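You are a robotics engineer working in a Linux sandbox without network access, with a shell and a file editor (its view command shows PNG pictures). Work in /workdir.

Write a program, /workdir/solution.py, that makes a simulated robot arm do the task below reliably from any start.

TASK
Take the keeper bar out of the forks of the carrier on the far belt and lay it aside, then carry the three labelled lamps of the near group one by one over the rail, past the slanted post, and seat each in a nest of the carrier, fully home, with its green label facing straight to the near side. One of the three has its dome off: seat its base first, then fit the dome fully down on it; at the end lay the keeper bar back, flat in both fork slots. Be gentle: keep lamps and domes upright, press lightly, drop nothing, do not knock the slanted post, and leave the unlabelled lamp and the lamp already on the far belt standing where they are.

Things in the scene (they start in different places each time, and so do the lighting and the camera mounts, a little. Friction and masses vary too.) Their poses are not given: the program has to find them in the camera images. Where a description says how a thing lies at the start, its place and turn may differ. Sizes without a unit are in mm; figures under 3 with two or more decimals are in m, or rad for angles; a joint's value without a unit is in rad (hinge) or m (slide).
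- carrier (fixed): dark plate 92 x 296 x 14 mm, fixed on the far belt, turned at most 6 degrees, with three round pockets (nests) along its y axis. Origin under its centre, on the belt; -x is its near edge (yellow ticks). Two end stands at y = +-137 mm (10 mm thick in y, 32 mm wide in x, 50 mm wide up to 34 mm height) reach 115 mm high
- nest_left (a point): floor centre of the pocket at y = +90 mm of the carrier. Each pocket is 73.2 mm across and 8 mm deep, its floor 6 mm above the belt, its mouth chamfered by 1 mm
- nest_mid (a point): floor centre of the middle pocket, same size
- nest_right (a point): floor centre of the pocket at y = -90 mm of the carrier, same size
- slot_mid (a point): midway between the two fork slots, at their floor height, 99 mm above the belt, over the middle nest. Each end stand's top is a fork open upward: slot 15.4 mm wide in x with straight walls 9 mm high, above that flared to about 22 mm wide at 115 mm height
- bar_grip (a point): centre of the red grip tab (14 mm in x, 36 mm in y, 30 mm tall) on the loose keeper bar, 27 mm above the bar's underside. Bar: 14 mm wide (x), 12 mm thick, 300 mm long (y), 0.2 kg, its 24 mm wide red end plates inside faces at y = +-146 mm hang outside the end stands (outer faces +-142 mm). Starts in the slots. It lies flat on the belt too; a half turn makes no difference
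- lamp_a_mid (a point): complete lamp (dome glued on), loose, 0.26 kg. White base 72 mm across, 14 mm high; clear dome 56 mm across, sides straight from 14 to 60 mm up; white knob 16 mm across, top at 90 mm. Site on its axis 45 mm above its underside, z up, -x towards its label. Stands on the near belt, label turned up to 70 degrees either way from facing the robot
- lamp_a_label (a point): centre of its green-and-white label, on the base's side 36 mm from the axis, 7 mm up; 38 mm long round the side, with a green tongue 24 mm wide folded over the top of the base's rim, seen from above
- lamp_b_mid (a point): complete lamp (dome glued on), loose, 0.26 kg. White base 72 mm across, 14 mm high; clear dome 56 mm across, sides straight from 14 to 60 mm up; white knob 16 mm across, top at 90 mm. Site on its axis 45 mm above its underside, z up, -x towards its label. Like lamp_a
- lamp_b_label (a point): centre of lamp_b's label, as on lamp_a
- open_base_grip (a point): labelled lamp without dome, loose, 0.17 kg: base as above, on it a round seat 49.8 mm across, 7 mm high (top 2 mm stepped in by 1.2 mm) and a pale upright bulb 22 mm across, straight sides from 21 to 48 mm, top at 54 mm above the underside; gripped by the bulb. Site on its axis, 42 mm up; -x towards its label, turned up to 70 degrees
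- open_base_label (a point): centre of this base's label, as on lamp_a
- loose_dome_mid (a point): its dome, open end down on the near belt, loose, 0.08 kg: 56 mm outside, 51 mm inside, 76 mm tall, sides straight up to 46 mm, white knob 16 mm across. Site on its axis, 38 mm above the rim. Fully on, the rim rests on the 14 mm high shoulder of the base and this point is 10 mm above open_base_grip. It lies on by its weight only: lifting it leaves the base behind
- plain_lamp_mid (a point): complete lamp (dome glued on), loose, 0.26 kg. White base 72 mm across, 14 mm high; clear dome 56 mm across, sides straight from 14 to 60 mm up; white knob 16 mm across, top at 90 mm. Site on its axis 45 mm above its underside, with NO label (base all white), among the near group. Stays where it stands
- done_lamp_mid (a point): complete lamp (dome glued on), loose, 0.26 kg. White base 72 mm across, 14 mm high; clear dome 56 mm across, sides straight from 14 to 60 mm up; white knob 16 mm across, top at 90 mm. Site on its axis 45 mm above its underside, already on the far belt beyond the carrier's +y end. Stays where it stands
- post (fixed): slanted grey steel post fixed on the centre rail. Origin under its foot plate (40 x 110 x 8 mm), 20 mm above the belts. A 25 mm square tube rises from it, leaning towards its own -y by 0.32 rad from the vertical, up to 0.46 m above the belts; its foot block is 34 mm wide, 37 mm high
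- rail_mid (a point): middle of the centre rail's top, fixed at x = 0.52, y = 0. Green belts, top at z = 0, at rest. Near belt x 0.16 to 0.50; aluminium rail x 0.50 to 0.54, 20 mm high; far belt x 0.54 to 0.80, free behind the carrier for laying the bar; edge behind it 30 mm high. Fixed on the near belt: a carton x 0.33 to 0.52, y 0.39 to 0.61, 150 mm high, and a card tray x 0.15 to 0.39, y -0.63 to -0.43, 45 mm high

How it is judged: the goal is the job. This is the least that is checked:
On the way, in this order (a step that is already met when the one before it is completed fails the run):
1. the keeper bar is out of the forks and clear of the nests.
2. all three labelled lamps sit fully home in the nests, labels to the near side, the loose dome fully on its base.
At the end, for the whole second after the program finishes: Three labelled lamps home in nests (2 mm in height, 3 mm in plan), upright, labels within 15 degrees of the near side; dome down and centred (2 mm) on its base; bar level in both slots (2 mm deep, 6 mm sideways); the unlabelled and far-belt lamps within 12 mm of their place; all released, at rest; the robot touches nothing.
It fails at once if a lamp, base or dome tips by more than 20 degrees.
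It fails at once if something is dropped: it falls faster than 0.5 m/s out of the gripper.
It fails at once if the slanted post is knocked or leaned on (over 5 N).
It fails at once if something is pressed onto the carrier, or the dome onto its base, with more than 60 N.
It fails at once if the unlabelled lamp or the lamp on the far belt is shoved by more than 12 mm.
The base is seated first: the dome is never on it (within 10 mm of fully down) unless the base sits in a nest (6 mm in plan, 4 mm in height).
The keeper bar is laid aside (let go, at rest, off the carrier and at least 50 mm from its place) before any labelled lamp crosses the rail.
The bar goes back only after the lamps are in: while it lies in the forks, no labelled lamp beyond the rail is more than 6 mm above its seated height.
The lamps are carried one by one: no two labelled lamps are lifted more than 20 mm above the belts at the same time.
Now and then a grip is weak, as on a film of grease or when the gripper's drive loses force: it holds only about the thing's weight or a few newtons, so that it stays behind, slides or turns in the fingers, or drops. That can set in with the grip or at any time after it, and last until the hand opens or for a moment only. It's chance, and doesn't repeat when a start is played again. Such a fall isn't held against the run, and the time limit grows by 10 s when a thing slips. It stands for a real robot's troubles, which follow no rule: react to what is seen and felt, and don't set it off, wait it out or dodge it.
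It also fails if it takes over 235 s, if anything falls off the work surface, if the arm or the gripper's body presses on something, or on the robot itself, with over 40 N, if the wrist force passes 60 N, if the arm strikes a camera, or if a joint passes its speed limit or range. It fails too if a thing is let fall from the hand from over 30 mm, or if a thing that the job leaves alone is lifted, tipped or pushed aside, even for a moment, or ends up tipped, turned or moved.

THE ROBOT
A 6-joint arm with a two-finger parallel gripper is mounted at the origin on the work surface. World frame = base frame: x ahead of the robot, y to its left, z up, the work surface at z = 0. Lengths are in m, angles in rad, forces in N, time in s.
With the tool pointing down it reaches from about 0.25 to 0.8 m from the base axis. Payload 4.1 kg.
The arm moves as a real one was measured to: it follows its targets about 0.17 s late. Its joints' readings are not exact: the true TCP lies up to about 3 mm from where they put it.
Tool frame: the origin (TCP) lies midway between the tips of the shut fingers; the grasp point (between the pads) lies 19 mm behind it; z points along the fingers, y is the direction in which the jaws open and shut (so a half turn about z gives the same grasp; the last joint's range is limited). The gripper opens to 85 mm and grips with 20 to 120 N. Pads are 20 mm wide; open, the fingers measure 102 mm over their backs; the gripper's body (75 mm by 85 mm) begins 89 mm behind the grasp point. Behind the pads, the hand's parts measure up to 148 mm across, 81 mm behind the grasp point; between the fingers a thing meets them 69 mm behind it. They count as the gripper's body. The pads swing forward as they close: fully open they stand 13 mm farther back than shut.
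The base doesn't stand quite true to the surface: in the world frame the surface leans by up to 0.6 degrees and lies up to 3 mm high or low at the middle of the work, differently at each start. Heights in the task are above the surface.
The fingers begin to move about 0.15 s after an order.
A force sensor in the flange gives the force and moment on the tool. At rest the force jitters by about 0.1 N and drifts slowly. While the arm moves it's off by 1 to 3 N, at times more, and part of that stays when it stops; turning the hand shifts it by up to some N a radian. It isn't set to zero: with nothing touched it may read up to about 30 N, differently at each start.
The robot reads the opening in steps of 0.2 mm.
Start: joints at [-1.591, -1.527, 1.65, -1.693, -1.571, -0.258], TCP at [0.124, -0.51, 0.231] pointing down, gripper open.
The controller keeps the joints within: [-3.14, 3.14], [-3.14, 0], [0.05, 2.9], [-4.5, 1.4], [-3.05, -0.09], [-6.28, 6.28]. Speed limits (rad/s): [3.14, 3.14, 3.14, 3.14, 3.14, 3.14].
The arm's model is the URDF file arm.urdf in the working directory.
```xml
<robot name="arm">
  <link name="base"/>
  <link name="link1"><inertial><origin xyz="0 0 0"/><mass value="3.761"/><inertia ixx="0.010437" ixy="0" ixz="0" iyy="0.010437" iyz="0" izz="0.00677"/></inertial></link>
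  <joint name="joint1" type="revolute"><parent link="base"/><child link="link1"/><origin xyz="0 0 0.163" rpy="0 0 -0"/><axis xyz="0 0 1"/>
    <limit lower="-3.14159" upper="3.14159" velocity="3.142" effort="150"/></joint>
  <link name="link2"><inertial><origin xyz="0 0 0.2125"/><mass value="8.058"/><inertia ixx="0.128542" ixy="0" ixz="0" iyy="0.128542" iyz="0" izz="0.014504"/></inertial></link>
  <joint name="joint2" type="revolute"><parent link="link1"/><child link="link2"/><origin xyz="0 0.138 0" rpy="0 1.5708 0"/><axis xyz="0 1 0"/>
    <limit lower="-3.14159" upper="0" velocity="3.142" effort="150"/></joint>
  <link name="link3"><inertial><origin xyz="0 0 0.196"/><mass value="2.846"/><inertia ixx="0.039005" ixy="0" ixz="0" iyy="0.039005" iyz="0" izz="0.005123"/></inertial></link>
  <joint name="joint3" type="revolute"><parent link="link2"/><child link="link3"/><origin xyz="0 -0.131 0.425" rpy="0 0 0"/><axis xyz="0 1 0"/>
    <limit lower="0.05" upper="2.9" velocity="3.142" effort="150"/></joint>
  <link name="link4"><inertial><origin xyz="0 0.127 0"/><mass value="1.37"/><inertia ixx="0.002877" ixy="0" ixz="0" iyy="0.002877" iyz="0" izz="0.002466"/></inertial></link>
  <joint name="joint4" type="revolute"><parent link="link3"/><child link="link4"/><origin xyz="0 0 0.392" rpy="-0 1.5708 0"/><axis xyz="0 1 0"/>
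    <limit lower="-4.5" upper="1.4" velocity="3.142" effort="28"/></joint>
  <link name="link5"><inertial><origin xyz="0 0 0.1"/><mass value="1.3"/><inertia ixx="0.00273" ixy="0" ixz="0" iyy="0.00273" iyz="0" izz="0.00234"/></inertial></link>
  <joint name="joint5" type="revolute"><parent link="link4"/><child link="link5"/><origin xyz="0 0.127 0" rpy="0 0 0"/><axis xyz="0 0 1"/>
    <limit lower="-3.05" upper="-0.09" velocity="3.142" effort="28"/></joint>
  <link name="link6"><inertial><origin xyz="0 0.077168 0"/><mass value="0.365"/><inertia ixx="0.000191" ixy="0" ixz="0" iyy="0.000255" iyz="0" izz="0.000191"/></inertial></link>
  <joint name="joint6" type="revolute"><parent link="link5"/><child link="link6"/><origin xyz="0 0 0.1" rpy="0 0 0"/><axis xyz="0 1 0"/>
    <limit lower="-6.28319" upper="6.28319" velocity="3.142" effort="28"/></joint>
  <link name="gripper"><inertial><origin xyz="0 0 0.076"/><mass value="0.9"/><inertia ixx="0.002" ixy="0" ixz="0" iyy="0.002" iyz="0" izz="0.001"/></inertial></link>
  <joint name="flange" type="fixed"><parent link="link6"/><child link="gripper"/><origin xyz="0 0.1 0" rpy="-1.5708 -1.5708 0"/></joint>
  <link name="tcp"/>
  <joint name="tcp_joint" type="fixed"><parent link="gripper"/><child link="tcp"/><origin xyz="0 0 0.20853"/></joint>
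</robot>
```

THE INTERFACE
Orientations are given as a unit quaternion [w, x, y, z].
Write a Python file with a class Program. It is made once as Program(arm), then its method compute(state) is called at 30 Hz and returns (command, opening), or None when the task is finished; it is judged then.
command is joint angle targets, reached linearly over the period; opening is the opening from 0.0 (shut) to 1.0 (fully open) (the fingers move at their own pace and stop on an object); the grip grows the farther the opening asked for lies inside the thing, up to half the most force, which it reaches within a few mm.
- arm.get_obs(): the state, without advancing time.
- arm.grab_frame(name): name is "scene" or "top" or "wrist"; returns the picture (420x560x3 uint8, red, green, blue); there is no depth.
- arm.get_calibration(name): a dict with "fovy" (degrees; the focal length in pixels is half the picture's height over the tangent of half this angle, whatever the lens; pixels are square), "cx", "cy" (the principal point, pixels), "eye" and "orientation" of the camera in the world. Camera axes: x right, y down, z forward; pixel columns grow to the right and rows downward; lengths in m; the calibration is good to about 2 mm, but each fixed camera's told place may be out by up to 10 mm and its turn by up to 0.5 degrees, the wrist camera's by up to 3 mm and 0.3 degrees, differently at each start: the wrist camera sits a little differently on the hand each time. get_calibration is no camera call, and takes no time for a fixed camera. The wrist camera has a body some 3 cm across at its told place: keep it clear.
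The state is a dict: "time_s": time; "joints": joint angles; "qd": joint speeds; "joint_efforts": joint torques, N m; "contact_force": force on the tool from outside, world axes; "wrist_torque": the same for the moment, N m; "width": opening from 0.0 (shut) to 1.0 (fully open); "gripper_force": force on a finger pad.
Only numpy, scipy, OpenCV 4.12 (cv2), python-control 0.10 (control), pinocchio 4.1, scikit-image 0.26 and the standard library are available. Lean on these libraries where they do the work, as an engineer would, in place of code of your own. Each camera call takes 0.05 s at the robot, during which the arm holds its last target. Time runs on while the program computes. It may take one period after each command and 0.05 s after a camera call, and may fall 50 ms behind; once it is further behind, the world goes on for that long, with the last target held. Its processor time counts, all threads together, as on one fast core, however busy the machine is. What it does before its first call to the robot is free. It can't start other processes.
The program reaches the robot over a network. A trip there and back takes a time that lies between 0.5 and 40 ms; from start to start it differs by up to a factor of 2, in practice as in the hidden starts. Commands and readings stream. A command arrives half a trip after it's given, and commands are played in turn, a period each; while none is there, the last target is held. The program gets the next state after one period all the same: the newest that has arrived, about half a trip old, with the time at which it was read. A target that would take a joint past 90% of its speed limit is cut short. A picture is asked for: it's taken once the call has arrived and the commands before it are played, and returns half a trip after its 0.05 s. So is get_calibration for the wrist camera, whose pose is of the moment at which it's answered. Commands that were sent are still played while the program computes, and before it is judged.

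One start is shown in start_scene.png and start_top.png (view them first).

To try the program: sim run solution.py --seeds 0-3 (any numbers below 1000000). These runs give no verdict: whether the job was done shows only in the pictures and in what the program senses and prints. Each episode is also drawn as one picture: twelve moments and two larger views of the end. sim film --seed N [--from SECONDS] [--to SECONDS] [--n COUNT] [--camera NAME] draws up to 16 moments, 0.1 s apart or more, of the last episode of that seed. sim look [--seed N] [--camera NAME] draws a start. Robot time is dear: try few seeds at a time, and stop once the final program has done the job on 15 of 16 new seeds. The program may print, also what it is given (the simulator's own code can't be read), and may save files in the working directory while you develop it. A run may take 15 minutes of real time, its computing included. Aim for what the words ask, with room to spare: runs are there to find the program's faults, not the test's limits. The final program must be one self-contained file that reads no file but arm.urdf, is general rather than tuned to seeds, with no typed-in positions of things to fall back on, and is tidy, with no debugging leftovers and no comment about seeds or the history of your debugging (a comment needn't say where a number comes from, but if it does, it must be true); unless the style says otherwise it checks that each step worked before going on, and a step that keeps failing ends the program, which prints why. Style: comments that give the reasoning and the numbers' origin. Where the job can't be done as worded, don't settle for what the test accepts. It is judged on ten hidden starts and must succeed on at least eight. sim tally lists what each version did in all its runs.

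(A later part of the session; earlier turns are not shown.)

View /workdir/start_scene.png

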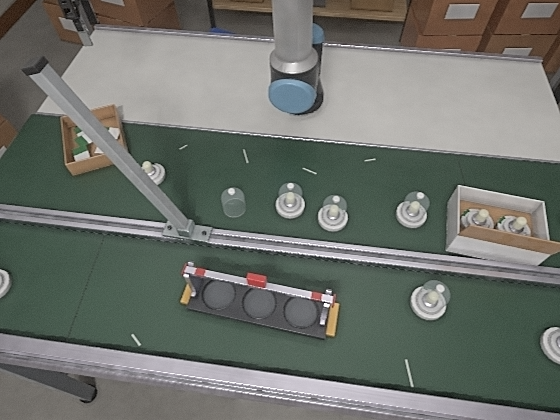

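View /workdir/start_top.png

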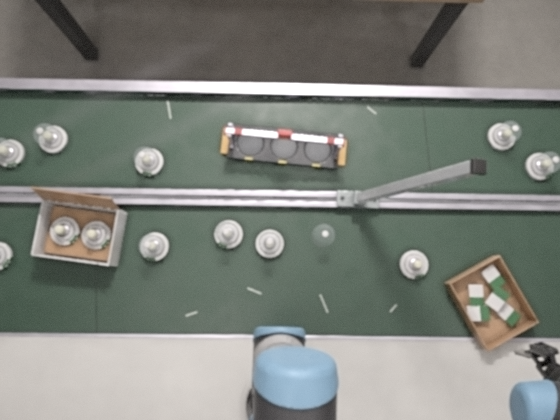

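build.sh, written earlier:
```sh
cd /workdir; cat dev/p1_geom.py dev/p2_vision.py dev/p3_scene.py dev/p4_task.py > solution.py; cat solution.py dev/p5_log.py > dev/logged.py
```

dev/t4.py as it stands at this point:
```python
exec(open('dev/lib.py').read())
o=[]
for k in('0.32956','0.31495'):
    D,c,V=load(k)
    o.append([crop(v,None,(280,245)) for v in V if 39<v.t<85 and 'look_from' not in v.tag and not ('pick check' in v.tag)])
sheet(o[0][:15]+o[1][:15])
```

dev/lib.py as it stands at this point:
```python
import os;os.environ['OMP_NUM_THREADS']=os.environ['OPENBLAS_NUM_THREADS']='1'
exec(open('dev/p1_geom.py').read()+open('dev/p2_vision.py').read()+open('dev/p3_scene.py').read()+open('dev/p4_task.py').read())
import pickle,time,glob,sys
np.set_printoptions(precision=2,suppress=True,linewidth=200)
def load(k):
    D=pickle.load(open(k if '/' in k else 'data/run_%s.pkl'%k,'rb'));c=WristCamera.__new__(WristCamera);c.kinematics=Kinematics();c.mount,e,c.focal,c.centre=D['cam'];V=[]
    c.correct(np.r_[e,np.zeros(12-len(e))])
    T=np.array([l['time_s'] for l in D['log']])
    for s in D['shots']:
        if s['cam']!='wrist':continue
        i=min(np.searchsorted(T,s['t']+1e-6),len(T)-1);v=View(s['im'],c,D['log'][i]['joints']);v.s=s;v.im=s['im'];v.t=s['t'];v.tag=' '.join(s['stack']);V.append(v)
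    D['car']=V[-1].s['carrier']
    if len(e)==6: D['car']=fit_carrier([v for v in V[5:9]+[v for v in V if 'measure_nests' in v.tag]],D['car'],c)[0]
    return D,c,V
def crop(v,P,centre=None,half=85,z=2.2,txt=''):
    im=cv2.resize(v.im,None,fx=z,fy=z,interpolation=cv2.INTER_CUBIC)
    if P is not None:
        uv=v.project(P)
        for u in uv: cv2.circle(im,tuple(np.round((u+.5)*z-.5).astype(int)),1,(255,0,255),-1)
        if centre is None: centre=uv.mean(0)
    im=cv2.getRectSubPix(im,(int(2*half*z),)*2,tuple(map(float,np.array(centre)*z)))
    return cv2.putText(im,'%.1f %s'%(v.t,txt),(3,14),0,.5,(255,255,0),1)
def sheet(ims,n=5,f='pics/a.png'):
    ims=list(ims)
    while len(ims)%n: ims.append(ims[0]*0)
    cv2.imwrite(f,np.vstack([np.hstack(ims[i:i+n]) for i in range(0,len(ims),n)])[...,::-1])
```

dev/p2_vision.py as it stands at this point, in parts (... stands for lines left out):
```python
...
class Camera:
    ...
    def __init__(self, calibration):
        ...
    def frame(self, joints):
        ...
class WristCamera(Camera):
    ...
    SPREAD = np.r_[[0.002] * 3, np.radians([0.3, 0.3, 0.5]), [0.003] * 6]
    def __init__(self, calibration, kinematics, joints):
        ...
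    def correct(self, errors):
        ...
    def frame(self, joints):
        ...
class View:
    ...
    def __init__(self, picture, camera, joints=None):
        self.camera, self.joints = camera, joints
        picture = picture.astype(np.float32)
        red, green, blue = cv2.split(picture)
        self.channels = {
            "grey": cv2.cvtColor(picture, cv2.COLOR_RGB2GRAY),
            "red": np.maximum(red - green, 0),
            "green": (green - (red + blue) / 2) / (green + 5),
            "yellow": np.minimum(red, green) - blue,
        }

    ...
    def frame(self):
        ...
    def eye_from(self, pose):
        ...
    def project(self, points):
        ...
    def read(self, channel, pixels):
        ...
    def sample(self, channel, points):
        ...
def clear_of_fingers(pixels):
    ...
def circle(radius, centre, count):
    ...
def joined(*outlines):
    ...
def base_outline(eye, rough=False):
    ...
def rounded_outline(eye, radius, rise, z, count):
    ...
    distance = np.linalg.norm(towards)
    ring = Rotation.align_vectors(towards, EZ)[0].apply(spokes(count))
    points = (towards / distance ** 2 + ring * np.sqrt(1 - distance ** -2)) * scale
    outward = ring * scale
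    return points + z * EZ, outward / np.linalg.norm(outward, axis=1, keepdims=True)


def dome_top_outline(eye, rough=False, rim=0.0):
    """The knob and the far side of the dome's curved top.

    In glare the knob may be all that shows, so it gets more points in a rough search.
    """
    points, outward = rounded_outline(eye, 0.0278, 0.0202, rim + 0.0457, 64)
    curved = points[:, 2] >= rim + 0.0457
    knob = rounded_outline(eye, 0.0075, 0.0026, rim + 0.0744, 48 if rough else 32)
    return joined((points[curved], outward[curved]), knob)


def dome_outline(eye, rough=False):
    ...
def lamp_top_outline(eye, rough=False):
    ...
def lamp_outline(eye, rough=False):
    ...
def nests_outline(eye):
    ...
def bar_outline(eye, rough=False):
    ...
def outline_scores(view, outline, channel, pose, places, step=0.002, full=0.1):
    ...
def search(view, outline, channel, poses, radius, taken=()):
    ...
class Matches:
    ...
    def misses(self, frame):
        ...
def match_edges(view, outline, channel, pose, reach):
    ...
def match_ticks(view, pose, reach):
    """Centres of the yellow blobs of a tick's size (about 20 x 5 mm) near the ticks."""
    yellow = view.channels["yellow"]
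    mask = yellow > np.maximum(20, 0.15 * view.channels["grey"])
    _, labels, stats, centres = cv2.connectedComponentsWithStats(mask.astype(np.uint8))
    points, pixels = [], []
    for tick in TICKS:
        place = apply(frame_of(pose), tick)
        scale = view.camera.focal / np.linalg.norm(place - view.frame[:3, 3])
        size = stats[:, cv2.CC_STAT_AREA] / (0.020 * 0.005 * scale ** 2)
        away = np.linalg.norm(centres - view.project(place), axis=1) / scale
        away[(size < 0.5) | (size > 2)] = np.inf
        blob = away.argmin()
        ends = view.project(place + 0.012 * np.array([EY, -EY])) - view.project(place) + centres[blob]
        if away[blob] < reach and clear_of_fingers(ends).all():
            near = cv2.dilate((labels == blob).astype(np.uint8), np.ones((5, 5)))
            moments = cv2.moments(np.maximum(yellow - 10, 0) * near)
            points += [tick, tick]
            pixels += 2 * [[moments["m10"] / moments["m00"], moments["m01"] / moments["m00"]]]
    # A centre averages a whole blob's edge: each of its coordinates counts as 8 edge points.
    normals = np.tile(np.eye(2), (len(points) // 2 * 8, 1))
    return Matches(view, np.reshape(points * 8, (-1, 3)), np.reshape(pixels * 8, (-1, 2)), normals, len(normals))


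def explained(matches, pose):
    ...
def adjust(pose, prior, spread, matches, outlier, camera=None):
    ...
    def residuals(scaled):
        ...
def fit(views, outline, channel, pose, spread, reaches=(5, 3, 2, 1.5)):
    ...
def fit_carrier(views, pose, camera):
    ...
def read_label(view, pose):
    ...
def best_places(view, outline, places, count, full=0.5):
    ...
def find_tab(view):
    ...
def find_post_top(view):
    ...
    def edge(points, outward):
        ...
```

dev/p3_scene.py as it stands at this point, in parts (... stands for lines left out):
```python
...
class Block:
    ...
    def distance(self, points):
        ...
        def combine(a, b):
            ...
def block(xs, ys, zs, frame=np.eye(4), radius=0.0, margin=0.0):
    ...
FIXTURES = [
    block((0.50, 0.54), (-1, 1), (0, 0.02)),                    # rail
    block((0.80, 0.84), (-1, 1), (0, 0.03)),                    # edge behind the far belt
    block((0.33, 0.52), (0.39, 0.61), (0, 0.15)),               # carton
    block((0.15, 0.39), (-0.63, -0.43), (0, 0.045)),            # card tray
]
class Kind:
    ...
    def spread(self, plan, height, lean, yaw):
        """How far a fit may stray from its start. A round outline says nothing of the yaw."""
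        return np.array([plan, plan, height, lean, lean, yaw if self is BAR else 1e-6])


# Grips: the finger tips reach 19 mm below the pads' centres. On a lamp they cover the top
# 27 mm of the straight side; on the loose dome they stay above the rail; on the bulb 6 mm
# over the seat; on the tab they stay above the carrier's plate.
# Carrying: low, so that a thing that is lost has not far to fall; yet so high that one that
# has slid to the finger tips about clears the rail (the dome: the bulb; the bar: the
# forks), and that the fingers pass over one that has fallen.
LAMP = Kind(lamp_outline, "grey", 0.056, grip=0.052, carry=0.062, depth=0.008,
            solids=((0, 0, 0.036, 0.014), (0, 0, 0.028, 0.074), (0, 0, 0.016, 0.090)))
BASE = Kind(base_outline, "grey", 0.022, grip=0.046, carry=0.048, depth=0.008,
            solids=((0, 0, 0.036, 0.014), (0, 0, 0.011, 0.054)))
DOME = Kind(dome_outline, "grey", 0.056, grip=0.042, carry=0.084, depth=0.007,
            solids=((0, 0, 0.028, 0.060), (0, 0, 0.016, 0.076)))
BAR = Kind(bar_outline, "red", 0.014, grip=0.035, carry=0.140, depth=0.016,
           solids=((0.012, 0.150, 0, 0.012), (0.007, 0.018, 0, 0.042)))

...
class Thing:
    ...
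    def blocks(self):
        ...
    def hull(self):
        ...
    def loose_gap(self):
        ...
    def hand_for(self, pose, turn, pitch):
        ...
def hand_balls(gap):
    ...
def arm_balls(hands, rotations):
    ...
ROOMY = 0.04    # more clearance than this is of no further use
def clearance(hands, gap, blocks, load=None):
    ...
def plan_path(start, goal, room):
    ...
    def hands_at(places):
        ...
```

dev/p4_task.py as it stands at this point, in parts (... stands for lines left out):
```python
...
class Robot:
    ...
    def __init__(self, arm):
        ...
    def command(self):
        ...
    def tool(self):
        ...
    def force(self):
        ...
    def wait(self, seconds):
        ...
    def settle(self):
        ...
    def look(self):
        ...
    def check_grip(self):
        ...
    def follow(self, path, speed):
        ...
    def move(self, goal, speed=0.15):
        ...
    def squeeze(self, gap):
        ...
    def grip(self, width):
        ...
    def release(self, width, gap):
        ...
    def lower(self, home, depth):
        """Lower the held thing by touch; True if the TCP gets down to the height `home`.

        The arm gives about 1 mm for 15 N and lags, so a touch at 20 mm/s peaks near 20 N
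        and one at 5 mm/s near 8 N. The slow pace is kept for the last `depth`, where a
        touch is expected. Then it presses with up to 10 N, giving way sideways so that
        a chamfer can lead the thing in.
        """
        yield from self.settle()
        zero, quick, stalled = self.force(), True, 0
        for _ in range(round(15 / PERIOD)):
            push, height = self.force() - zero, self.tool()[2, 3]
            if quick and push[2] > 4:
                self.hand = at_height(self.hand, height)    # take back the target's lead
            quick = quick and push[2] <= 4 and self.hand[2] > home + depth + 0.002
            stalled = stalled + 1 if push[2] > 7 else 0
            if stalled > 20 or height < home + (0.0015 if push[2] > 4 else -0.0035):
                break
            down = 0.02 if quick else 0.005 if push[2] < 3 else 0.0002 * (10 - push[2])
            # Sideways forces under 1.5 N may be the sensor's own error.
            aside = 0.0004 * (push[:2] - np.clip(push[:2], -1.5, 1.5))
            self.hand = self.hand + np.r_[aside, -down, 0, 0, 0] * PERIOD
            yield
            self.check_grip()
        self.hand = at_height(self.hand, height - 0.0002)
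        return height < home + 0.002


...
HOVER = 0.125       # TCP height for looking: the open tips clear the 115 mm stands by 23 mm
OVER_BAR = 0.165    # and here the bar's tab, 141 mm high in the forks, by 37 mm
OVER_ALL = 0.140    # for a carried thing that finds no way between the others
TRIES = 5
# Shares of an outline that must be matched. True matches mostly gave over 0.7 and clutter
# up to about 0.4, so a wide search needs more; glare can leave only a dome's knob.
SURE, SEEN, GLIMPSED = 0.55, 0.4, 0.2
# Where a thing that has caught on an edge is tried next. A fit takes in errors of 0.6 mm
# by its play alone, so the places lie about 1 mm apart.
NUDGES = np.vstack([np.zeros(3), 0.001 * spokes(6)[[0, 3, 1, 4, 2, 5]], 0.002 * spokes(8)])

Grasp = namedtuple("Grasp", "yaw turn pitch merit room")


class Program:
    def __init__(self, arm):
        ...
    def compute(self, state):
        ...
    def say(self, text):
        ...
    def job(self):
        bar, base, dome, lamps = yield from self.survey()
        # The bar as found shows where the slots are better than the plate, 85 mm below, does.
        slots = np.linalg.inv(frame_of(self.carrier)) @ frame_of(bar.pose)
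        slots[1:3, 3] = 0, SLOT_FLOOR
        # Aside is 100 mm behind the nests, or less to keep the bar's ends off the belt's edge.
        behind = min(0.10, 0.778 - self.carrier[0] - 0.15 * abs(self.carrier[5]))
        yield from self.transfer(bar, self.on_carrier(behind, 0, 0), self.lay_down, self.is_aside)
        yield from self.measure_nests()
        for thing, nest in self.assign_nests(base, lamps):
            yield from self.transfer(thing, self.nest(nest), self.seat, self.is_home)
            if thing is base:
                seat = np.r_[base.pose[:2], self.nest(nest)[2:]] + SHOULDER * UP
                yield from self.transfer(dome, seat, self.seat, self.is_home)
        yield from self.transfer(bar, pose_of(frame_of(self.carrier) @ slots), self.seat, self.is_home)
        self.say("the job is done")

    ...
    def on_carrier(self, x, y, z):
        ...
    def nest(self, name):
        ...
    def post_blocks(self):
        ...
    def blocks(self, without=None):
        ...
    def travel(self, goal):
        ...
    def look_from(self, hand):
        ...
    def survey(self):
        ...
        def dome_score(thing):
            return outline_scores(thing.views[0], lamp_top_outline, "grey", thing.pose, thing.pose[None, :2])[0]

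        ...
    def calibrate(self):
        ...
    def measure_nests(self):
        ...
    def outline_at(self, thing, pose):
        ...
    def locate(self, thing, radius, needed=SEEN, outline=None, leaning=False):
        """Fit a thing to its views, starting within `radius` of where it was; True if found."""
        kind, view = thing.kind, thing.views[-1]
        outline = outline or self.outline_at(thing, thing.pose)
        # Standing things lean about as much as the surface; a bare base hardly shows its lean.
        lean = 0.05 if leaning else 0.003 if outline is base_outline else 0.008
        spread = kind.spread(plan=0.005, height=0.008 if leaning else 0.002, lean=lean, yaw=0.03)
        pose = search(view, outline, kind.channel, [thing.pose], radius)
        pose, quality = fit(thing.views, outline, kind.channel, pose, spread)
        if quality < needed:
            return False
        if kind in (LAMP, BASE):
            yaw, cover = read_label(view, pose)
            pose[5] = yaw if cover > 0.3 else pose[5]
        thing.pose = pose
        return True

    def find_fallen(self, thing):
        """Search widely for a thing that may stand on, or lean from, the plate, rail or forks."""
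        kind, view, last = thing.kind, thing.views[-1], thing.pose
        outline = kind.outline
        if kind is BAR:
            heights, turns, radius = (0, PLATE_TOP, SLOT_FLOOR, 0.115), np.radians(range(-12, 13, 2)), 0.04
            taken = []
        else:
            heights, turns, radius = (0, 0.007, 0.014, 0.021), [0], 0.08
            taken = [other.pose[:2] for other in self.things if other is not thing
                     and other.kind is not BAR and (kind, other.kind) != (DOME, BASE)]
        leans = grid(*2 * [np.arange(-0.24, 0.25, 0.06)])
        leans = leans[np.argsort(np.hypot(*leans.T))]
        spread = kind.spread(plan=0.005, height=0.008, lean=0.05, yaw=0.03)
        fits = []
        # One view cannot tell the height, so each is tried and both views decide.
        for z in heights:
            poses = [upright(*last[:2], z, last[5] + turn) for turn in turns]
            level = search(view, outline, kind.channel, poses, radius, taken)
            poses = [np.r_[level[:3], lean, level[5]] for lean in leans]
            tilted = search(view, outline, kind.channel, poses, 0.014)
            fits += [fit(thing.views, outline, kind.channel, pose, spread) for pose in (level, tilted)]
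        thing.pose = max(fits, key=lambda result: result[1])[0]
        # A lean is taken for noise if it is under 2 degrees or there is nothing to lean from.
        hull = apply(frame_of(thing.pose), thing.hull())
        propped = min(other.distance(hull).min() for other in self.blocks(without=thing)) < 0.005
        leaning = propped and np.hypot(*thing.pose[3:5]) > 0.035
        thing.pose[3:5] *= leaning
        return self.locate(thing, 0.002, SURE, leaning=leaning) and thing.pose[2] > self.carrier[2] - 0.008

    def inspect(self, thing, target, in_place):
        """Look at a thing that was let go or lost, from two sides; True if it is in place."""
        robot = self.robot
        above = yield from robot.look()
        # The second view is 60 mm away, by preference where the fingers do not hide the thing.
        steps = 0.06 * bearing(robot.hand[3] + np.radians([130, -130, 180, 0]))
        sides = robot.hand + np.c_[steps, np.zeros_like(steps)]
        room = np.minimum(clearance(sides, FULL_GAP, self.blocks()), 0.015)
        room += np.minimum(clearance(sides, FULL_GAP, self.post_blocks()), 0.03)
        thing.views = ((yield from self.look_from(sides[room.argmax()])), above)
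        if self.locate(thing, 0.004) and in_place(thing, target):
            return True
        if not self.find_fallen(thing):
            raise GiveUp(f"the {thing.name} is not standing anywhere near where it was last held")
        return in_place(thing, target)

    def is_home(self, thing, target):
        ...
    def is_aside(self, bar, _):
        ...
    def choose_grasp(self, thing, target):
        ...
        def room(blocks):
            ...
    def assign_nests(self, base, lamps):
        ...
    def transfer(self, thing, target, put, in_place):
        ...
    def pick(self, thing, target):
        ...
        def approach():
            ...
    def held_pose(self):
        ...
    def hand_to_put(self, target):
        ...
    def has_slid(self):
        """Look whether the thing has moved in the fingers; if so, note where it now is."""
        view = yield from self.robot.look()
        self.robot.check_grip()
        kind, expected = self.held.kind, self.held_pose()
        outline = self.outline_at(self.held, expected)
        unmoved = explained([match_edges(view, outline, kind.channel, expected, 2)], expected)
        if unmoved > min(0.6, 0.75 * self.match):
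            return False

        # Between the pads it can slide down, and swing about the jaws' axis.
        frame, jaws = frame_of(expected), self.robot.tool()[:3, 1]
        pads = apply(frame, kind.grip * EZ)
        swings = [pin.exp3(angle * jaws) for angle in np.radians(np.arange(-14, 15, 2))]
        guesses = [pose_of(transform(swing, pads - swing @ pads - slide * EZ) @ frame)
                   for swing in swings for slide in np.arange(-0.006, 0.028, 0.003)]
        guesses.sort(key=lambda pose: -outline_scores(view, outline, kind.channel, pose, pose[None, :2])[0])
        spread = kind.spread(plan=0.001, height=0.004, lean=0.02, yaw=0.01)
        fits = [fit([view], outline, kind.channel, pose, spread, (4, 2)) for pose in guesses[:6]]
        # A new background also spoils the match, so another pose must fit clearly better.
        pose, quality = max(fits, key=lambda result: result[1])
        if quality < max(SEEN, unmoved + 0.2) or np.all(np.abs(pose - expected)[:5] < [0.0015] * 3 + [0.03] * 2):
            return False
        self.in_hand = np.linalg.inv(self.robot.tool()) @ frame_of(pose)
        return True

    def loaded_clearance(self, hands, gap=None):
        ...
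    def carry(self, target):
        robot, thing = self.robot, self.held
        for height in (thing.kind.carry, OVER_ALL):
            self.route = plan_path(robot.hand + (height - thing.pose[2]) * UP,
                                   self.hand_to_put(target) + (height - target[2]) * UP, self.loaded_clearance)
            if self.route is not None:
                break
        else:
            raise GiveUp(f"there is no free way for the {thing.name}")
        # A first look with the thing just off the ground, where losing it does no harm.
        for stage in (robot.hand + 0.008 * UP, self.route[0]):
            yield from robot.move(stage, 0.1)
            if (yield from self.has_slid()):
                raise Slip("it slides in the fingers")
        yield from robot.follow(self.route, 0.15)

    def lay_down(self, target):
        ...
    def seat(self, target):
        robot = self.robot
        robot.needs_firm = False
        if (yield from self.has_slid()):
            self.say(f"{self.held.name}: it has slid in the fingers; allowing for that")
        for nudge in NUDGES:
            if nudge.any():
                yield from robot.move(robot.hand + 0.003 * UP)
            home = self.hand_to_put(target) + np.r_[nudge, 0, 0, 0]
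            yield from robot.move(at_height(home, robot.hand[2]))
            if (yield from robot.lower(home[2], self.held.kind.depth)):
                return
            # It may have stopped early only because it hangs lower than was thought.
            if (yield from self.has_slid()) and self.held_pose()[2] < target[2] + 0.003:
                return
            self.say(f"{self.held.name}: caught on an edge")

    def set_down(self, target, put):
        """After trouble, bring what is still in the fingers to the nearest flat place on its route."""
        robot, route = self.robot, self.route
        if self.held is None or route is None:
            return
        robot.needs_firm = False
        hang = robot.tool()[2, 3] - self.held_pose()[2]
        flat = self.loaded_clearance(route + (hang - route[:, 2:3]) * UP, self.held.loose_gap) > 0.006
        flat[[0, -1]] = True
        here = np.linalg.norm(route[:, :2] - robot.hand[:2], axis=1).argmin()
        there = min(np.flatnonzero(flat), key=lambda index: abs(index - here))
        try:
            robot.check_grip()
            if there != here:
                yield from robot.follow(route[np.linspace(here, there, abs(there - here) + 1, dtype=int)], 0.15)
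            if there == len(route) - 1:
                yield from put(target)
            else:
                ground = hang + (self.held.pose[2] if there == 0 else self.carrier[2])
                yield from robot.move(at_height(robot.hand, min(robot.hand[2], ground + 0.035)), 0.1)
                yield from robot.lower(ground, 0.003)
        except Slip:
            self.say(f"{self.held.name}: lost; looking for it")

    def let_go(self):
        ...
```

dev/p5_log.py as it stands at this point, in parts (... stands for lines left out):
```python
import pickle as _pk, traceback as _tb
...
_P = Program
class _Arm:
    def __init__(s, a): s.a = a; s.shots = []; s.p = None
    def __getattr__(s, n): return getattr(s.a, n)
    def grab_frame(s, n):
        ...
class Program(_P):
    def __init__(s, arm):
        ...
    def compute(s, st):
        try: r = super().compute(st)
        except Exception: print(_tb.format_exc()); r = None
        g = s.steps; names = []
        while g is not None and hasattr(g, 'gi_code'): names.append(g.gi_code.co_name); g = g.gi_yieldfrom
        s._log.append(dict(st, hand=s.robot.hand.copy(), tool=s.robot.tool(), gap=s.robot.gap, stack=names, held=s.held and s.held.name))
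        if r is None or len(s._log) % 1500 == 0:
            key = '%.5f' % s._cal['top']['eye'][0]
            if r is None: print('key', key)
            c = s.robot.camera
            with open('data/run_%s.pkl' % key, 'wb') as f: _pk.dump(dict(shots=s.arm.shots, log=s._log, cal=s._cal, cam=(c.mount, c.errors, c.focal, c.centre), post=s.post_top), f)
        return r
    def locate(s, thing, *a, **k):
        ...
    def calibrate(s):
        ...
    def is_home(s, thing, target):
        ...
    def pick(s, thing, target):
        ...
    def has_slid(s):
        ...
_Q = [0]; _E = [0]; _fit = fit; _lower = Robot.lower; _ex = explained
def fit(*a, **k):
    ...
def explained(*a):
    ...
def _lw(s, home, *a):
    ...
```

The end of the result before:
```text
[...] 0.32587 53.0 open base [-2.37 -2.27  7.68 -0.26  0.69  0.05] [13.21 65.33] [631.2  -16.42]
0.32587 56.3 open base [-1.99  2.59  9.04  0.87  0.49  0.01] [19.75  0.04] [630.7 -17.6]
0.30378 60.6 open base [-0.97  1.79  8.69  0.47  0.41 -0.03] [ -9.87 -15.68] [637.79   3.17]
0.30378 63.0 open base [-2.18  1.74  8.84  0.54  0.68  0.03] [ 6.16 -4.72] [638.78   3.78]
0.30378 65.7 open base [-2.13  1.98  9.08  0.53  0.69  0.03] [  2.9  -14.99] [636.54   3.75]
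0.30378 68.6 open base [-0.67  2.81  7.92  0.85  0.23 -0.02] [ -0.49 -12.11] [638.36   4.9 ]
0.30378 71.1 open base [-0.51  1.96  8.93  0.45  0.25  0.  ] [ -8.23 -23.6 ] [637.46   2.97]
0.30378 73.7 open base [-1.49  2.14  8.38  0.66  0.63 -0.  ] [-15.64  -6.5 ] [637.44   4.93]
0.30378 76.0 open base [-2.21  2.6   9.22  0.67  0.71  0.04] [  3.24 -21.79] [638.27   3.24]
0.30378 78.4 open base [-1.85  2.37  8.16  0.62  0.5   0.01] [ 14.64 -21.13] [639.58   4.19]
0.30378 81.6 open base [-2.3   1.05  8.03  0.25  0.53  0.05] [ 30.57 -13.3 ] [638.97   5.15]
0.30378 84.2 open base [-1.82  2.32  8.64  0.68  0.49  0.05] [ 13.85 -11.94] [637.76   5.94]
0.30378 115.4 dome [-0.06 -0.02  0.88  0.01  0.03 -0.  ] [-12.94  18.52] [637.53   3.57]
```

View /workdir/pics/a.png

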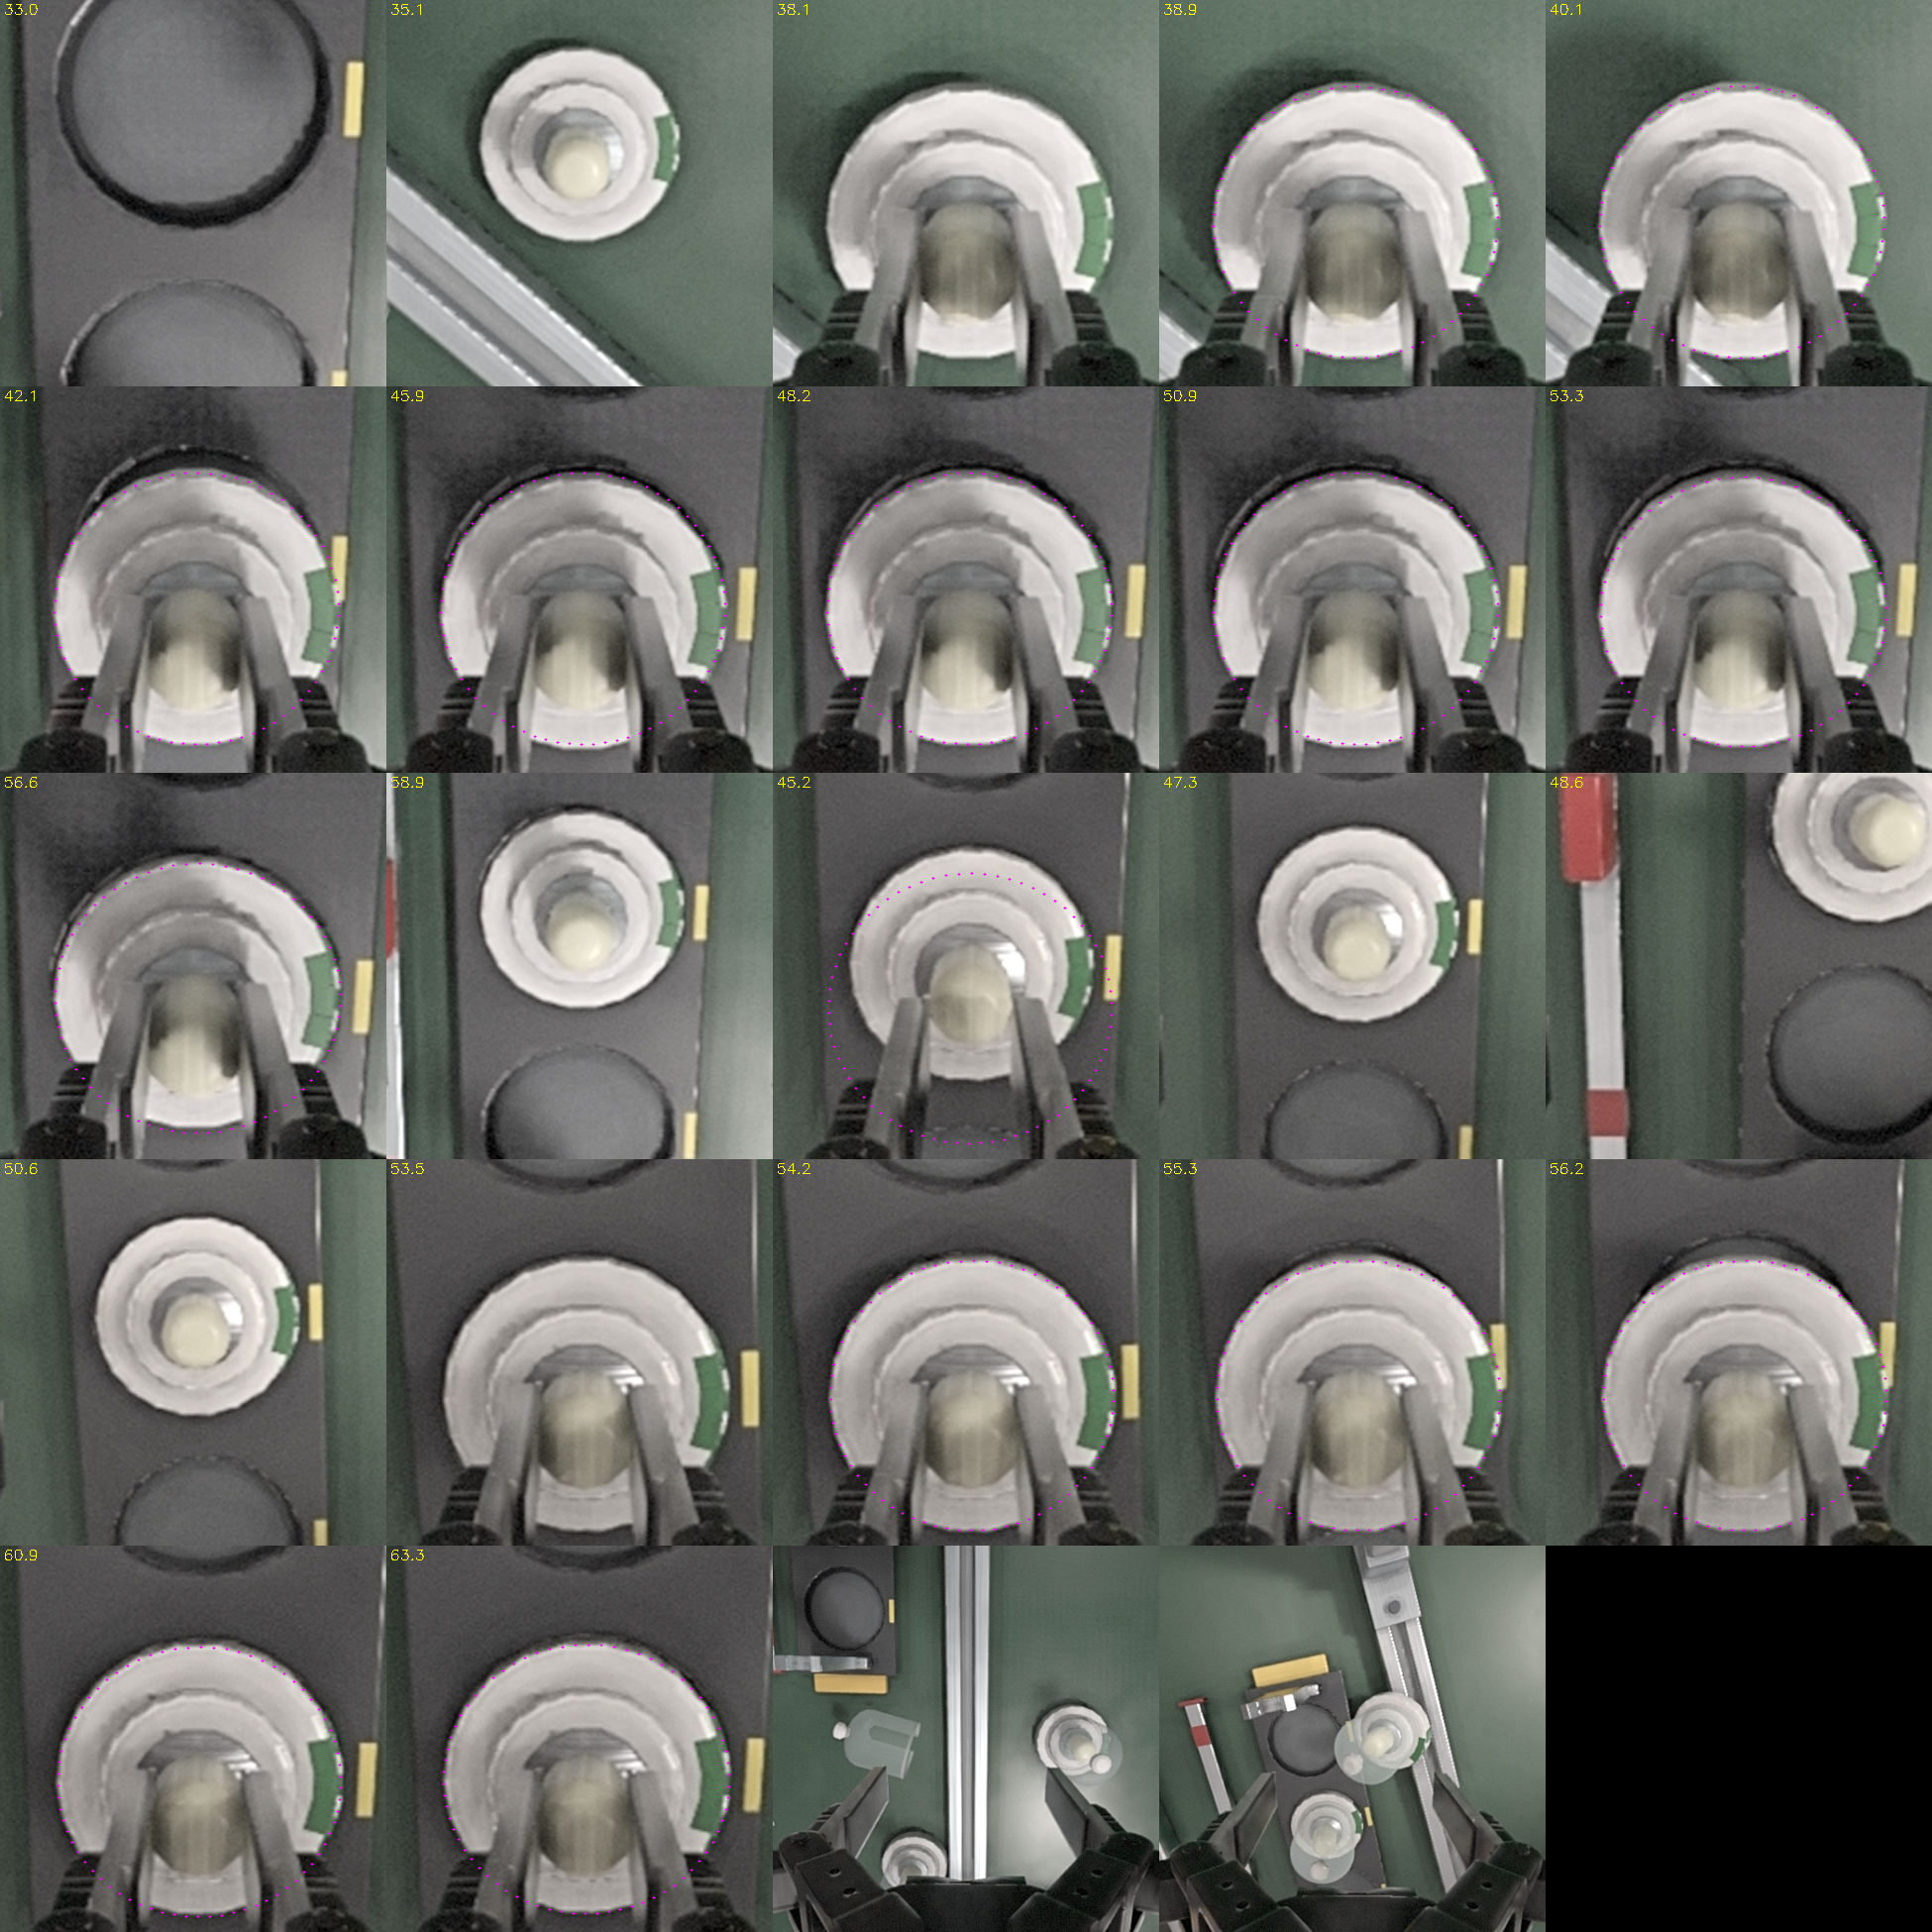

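```bash
cd /workdir; rm -f data/run_0.31752.pkl data/run_0.30030.pkl; cat > dev/t16.py <<'E'
exec(open('dev/lib.py').read())
S=[];o=[]
for fn in sorted(glob.glob('data/run*')):
    D,c,V=load(fn)
    th=[t for t in V[-1].s['things'] if t[0]=='open base']
    if not th or th[0][1][0]<.56:continue
    p=th[0][1].copy();p[3:5]=np.mean([t[1][3:5] for t in V[-1].s['things'][:4] if t[0]=='lamp' and t[1][0]>.56] or [[0,.005]],0)
    i=max(i for i,v in enumerate(V) if v.s['held']=='open base')
    for v in V[i+1:i+3]:
        v.channels['b']=v.channels['grey']+3*v.channels['yellow'];S.append((v,p))
G=np.array([11,8,46.])
for reach in(3,2,1.5,1.5):
    M=[]
    for v,p in S:
        e=v.eye_from(p);f=lambda G:rounded_outline(e,*(G*1e-3),48);P,N=f(G);ok=P[:,2]>=G[2]*1e-3;t=match_edges(v,lambda e:(P[ok],N[ok]),'b',p,reach)
        idx=np.linalg.norm(t.points[:,None]-P,axis=2).argmin(1);M.append((t,np.stack([(f(G+.01*d)[0][idx]-P[idx])/.01 for d in np.eye(3)],-1),p))
    res=lambda x:np.concatenate([((t.view.project(apply(frame_of(p),t.points+J@x))-t.pixels)*t.normals).sum(1) for t,J,p in M]+[x*.5])
    x=least_squares(res,np.zeros(3),loss='soft_l1',f_scale=.4).x;G+=x;print(G,len(res(x)),sum(m[0].sought for m in M),res(x).std())
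for v,p in S[::2][:15]:
    v.im=cv2.cvtColor(np.clip(v.channels['b']*.8,0,255).astype('u1'),cv2.COLOR_GRAY2RGB);P,_=rounded_outline(v.eye_from(p),*(G*1e-3),48);o.append(crop(v,apply(frame_of(p),P[P[:,2]>=G[2]*1e-3]),None,55,3))
sheet(o)
E
python3 dev/t16.py
```

View /workdir/pics/a.png

```text
[10.91  8.24 42.34] 1163 1178 0.7357556699300555
[10.94  8.11 42.23] 1144 1175 0.6479386970640134
[10.94  7.87 42.24] 1119 1176 0.5766794489691316
[10.94  7.65 42.28] 1121 1178 0.575509346252091
```

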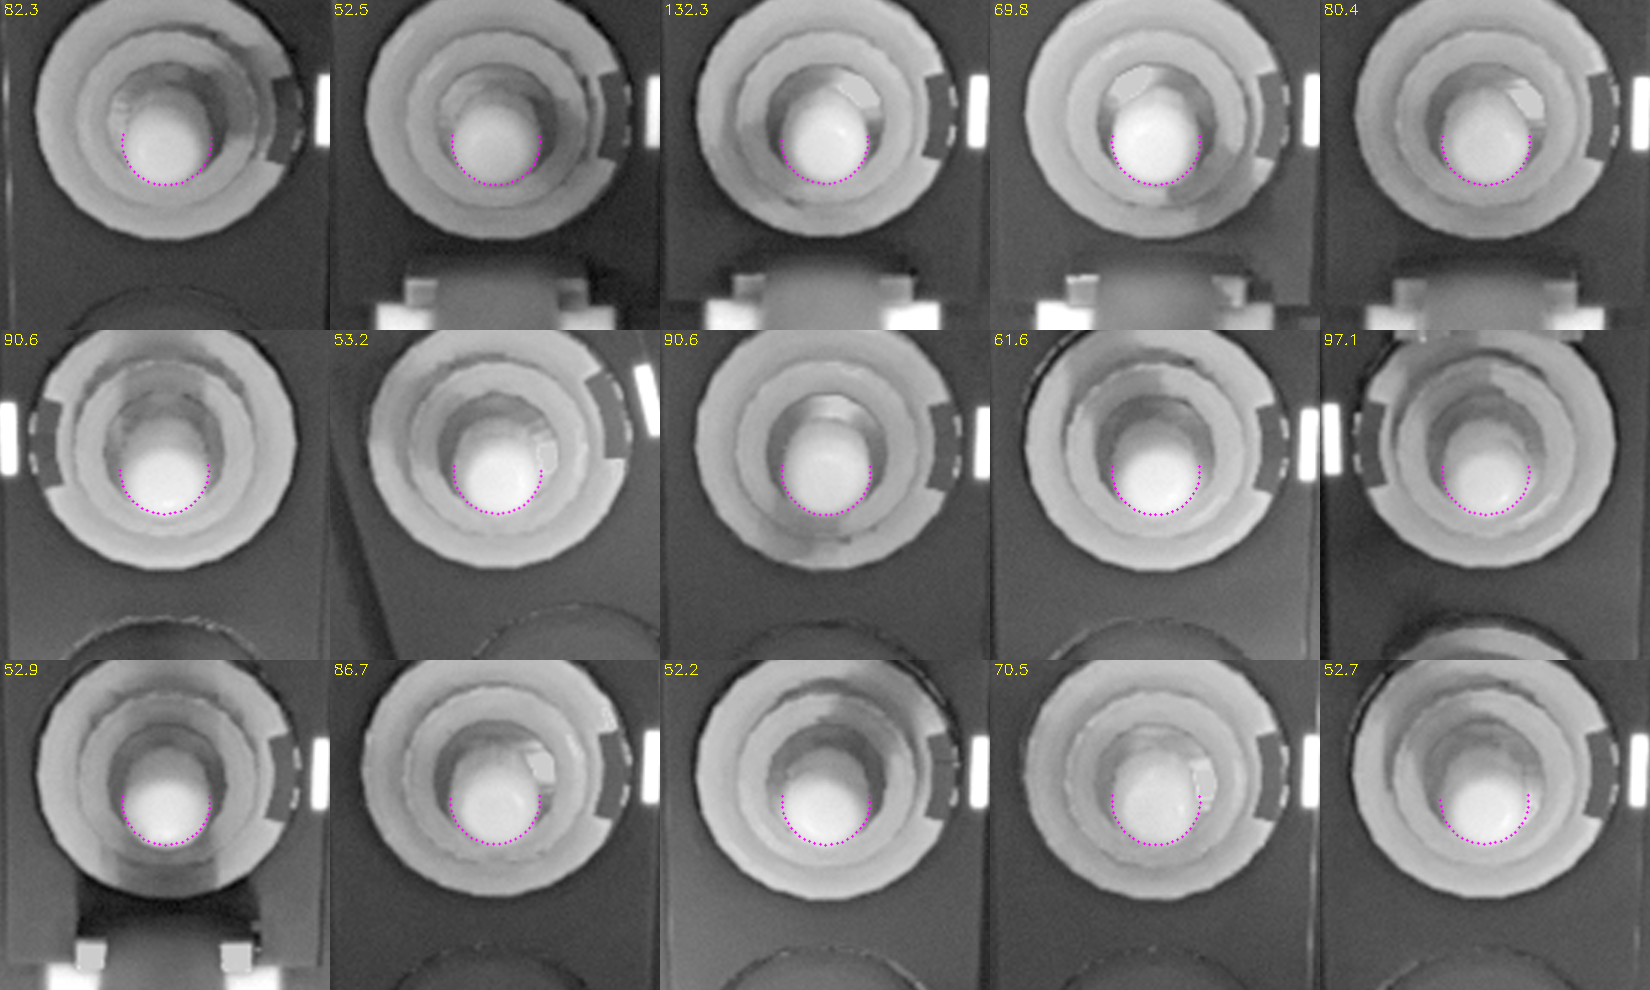

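```bash
cd /workdir; python3 - <<'E'
exec(open('dev/ed.py').read())
s=open('dev/p2_vision.py').read()
s=sub(s,"        self.channels = {","    @property",'''        grey, yellow = cv2.cvtColor(picture, cv2.COLOR_RGB2GRAY), np.minimum(red, green) - blue
        self.channels = {
            "grey": grey,
            "red": np.maximum(red - green, 0),
            "green": (green - (red + blue) / 2) / (green + 5),
            "yellow": yellow,
            "cream": np.maximum(grey + 3 * yellow, 0),      # the bulb outshines its white base
        }

''')
s=rep(s,"def dome_top_outline(",'''def open_base_outline(eye, rough=False):
    """The rim alone hardly shows a lean; the bulb's round top, 30 mm above it, does."""
    points, outward = rounded_outline(eye, 0.0109, 0.008, 0.0422, 36)
    curved = points[:, 2] >= 0.0422
    return joined(base_outline(eye, rough), (points[curved], outward[curved]))


def dome_top_outline(''')
s=rep(s,"    return Matches(view, np.reshape(points * 8, (-1, 3)), np.reshape(pixels * 8, (-1, 2)), normals, len(normals))","    points, pixels = np.reshape(points * 8, (-1, 3)), np.reshape(pixels * 8, (-1, 2))\n    return Matches(view, points, pixels, normals, len(normals))")
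open('dev/p2_vision.py','w').write(s)
s=open('dev/p3_scene.py').read()
s=rep(s,'Kind(base_outline, "grey"','Kind(open_base_outline, "cream"')
open('dev/p3_scene.py','w').write(s)
s=open('dev/p4_task.py').read()
s=sub(s,"        # Standing things lean about","        spread = kind.spread(plan=0.005, height=0.008 if",'''        # Standing things lean about as much as the surface; a low base shows its lean poorly.
        lean = 0.05 if leaning else 0.003 if outline in (base_outline, open_base_outline) else 0.008
''')
s=rep(s,"if self.locate(thing, 0.004) and in_place","if self.locate(thing, 0.004, leaning=thing.kind is BASE) and in_place")
s=rep(s,"                seat = np.r_[base.pose[:2], self.nest(nest)[2:]] + SHOULDER * UP\n","                centre = apply(frame_of(base.pose), SHOULDER * EZ)\n                seat = np.r_[centre[:2], self.nest(nest)[2:]] + SHOULDER * UP\n")
s=rep(s,"        leans = grid(*2 * [np.arange(-0.24, 0.25, 0.06)])\n        leans = leans[np.argsort(np.hypot(*leans.T))]\n","        leans = sorted(grid(*2 * [np.arange(-0.36, 0.37, 0.06)]), key=np.linalg.norm)\n        leans = [lean for lean in leans if np.linalg.norm(lean) < 0.37]\n")
s=sub(s,"            stalled = stalled + 1 if","            self.hand = self.hand + np.r_[aside",'''            # Sideways forces count only in contact, and beyond 0.7 N of the sensor's own error.
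            sideways = (push[:2] - np.clip(push[:2], -0.7, 0.7)) * (push[2] > 2)
            aside = 0.0004 * sideways
            stalled = stalled + PERIOD if push[2] > 7 else 0
            patience = 1.5 if np.abs(sideways).max() > 0.5 else 0.6
            if stalled > patience or height < home + (0.0015 if push[2] > 4 else -0.0035):
                break
            down = 0.02 if quick else 0.005 if push[2] < 3 else 0.0002 * (10 - push[2])
''')
s=sub(s,"# Where a thing that has caught","Grasp =",'''# Where a thing that has caught on an edge is tried next. Play and chamfer take in errors
# of about 1 mm, so the rings lie about that far apart.
NUDGES = np.vstack([np.zeros(3), 0.0012 * spokes(6)[[0, 2, 4, 1, 3, 5]], 0.0022 * spokes(12)[1::2]])

''')
s=rep(s,'''            if (yield from self.has_slid()) and self.held_pose()[2] < target[2] + 0.003:
                return
''','''            yield from self.has_slid()
            if self.held_pose()[2] < target[2] + 0.003:     # so far in that it settles when let go
                return
''')
s=rep(s,'''            return outline_scores(thing.views[0], lamp_top_outline, "grey", thing.pose, thing.pose[None, :2])[0]''','''            pose = thing.pose
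            return outline_scores(thing.views[0], lamp_top_outline, "grey", pose, pose[None, :2])[0]''')
s=rep(s,"        if quality < max(SEEN, unmoved + 0.2) or np.all(np.abs(pose - expected)[:5] < [0.0015] * 3 + [0.03] * 2):","        change = np.abs(pose - expected)\n        if quality < max(SEEN, unmoved + 0.2) or (change[:3].max() < 0.0015 and change[3:5].max() < 0.03):")
s=sub(s,"            self.route = plan_path(robot.hand","            if self.route is not None",'''            start = robot.hand + (height - thing.pose[2]) * UP
            goal = self.hand_to_put(target) + (height - target[2]) * UP
            self.route = plan_path(start, goal, self.loaded_clearance)
''')
s=rep(s,"                yield from robot.follow(route[np.linspace(here, there, abs(there - here) + 1, dtype=int)], 0.15)","                stretch = route[here:there + 1] if there > here else route[there:here + 1][::-1]\n                yield from robot.follow(stretch, 0.15)")
open('dev/p4_task.py','w').write(s)
s=open('dev/p5_log.py').read()
s=rep(s,"shots=s.arm.shots,","shots=s.arm.shots[:70],")
open('dev/p5_log.py','w').write(s)
E
sh dev/build.sh 3; cat > dev/t17.py <<'E'
exec(open('dev/lib.py').read())
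KD={'lamp':LAMP,'far lamp':LAMP,'open base':BASE,'dome':DOME,'bar':BAR}
for fn in sorted(glob.glob('data/run*')+glob.glob('data/v4/run*')):
    D,c,V=load(fn)
    for i,v in enumerate(V):
        if 'inspect look_from' not in v.tag:continue
        c.correct(v.s['err']);p=Program.__new__(Program);p.things=[Thing(n,KD[n],q.copy()) for n,q in v.s['things']];p.carrier=v.s['carrier'];p.post_top=D['post']
        t=min(p.things,key=lambda t:np.linalg.norm(t.pose[:2]-V[i-1].s['tool'][:2,3])-.1*t.pose[2]);t.views=(v,V[i-1]);p0=t.pose.copy()
        if t.kind is BASE and t.pose[2]<.015:
            p.locate(t,.004,leaning=True);print(fn[-9:-4],'base',(t.pose-p0)[:5]*1e3)
        elif (t.pose[2]>.024 and t.kind is not BAR) or t.pose[2]>.12:
            t0=time.time();r=p.find_fallen(t);q=fit(t.views,t.kind.outline,t.kind.channel,t.pose,t.kind.spread(.005,.008,.05,.03))[1];print('   ',fn[-9:-4],round(v.t),t.name,r,round(q,2),t.pose*1e3,round(time.time()-t0,1))
E
python3 dev/t17.py
```

```text
    28064 65 open base True 0.93 [ 428.95 -135.97   -0.74    2.14    1.19  907.57] 1.1
28064 base [-0.    0.45 -1.77  3.58  6.77]
28733 base [ 0.14  0.64 -1.2  -1.21  9.4 ]
29266 base [-0.    0.27  0.21 13.54  3.08]
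29480 base [ 0.11  0.67 -0.66  9.63 19.3 ]
30071 base [-0.07 -0.18  0.13  1.21  3.24]
30187 base [ 0.4  -0.26  0.07  5.08 -3.21]
30187 base [  0.91  -0.25   3.75  -7.99 -28.77]
30187 base [-0.57 -0.08  0.22  6.38  9.81]
30201 base [ 0.2   0.78 -0.99 -5.03  3.44]
    30201 67 dome True 0.63 [647.58   5.03  20.43 -74.27 102.85 416.93] 1.6
    30201 98 lamp True 0.77 [609.49  77.74  11.54  -0.51   6.45   0.  ] 1.6
    30201 147 bar True 1.0 [645.86   3.82  97.61   0.86   3.3   89.8 ] 1.2
    30310 75 open base True 0.92 [401.91 -87.53   2.28  -0.71   1.46 -69.81] 1.1
30310 base [ 0.07  0.08 -0.2   2.31  4.13]
    30310 105 dome True 0.88 [451.62  97.58   1.07   3.67   7.81 -12.99] 1.5
    30310 164 bar True 1.0 [633.79 -41.62 100.83  -1.94   2.04 -30.59] 1.2
30327 base [-0.47  0.28 -1.   -3.8   4.31]
30335 base [-0.23 -0.32 -0.18 17.33 15.41]
30358 base [ -0.42  -0.19  -0.13 -20.79   8.4 ]
    30378 49 open base True 0.89 [ 637.37    2.76    8.35   -0.17   -1.49 -157.08] 1.1
30378 base [ 0.06  0.55 -2.57  1.53  9.73]
    30378 131 lamp True 0.72 [ 546.63  -74.13   17.51    0.08  489.73 -680.68] 1.8
30524 base [-0.31  0.43 -0.83 -2.93 10.51]
31083 base [ 0.22  0.36 -0.38 -9.06 -3.97]
31368 base [ -0.49   0.06  -0.82 -10.49   0.57]
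31495 base [  0.14   0.12  -0.55 -13.54   3.64]
    32587 26 bar True 1.0 [704.46 -19.67   1.98   4.32  -3.03 -45.  ] 1.2
32587 base [  0.33   0.61  -1.43 -35.6   -1.03]
    32587 73 dome False 0.47 [ 460.63  247.67   15.32  -81.13 -208.02  -13.26] 1.6
32814 base [  0.07   0.56  -0.7  -11.98   2.2 ]
32956 base [ 0.53  0.53 -0.93 10.13  1.47]
33509 base [ 0.03  0.23 -1.09  2.29  4.78]
33788 base [ -0.29  -1.12   1.4  -20.84  12.56]
33930 base [ 0.09  0.15 -0.76 -3.16 -0.56]
    30071 47 lamp True 0.76 [520.82   5.65  19.35  -1.79   2.47 279.25] 1.7
30071 base [ 0.02 -0.22 -0.18 -0.81 -0.23]
30201 base [ 0.2   0.78 -0.99 -5.03  3.44]
    30201 67 dome True 0.63 [647.58   5.03  20.43 -74.27 102.85 416.93] 1.6
    30201 98 lamp True 0.77 [609.49  77.74  11.54  -0.51   6.45   0.  ] 1.6
    30201 147 bar True 1.0 [645.86   3.82  97.61   0.86   3.3   89.8 ] 1.1
    30327 26 bar True 1.0 [737.34  11.66  -1.58   4.57   0.47 -26.6 ] 1.1
    30327 44 open base True 0.78 [ 468.95  -79.12    8.22   -1.36 -371.77 1012.29] 1.0
30327 base [-0.52 -0.12 -1.69 -5.02  3.62]
    30327 74 dome False 0.29 [ 526.4  -151.93  -14.47   17.78   59.52  -20.37] 1.5
    30524 26 bar False 0.35 [655.46 -86.77  17.82 213.   295.52 -10.17] 1.1
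```

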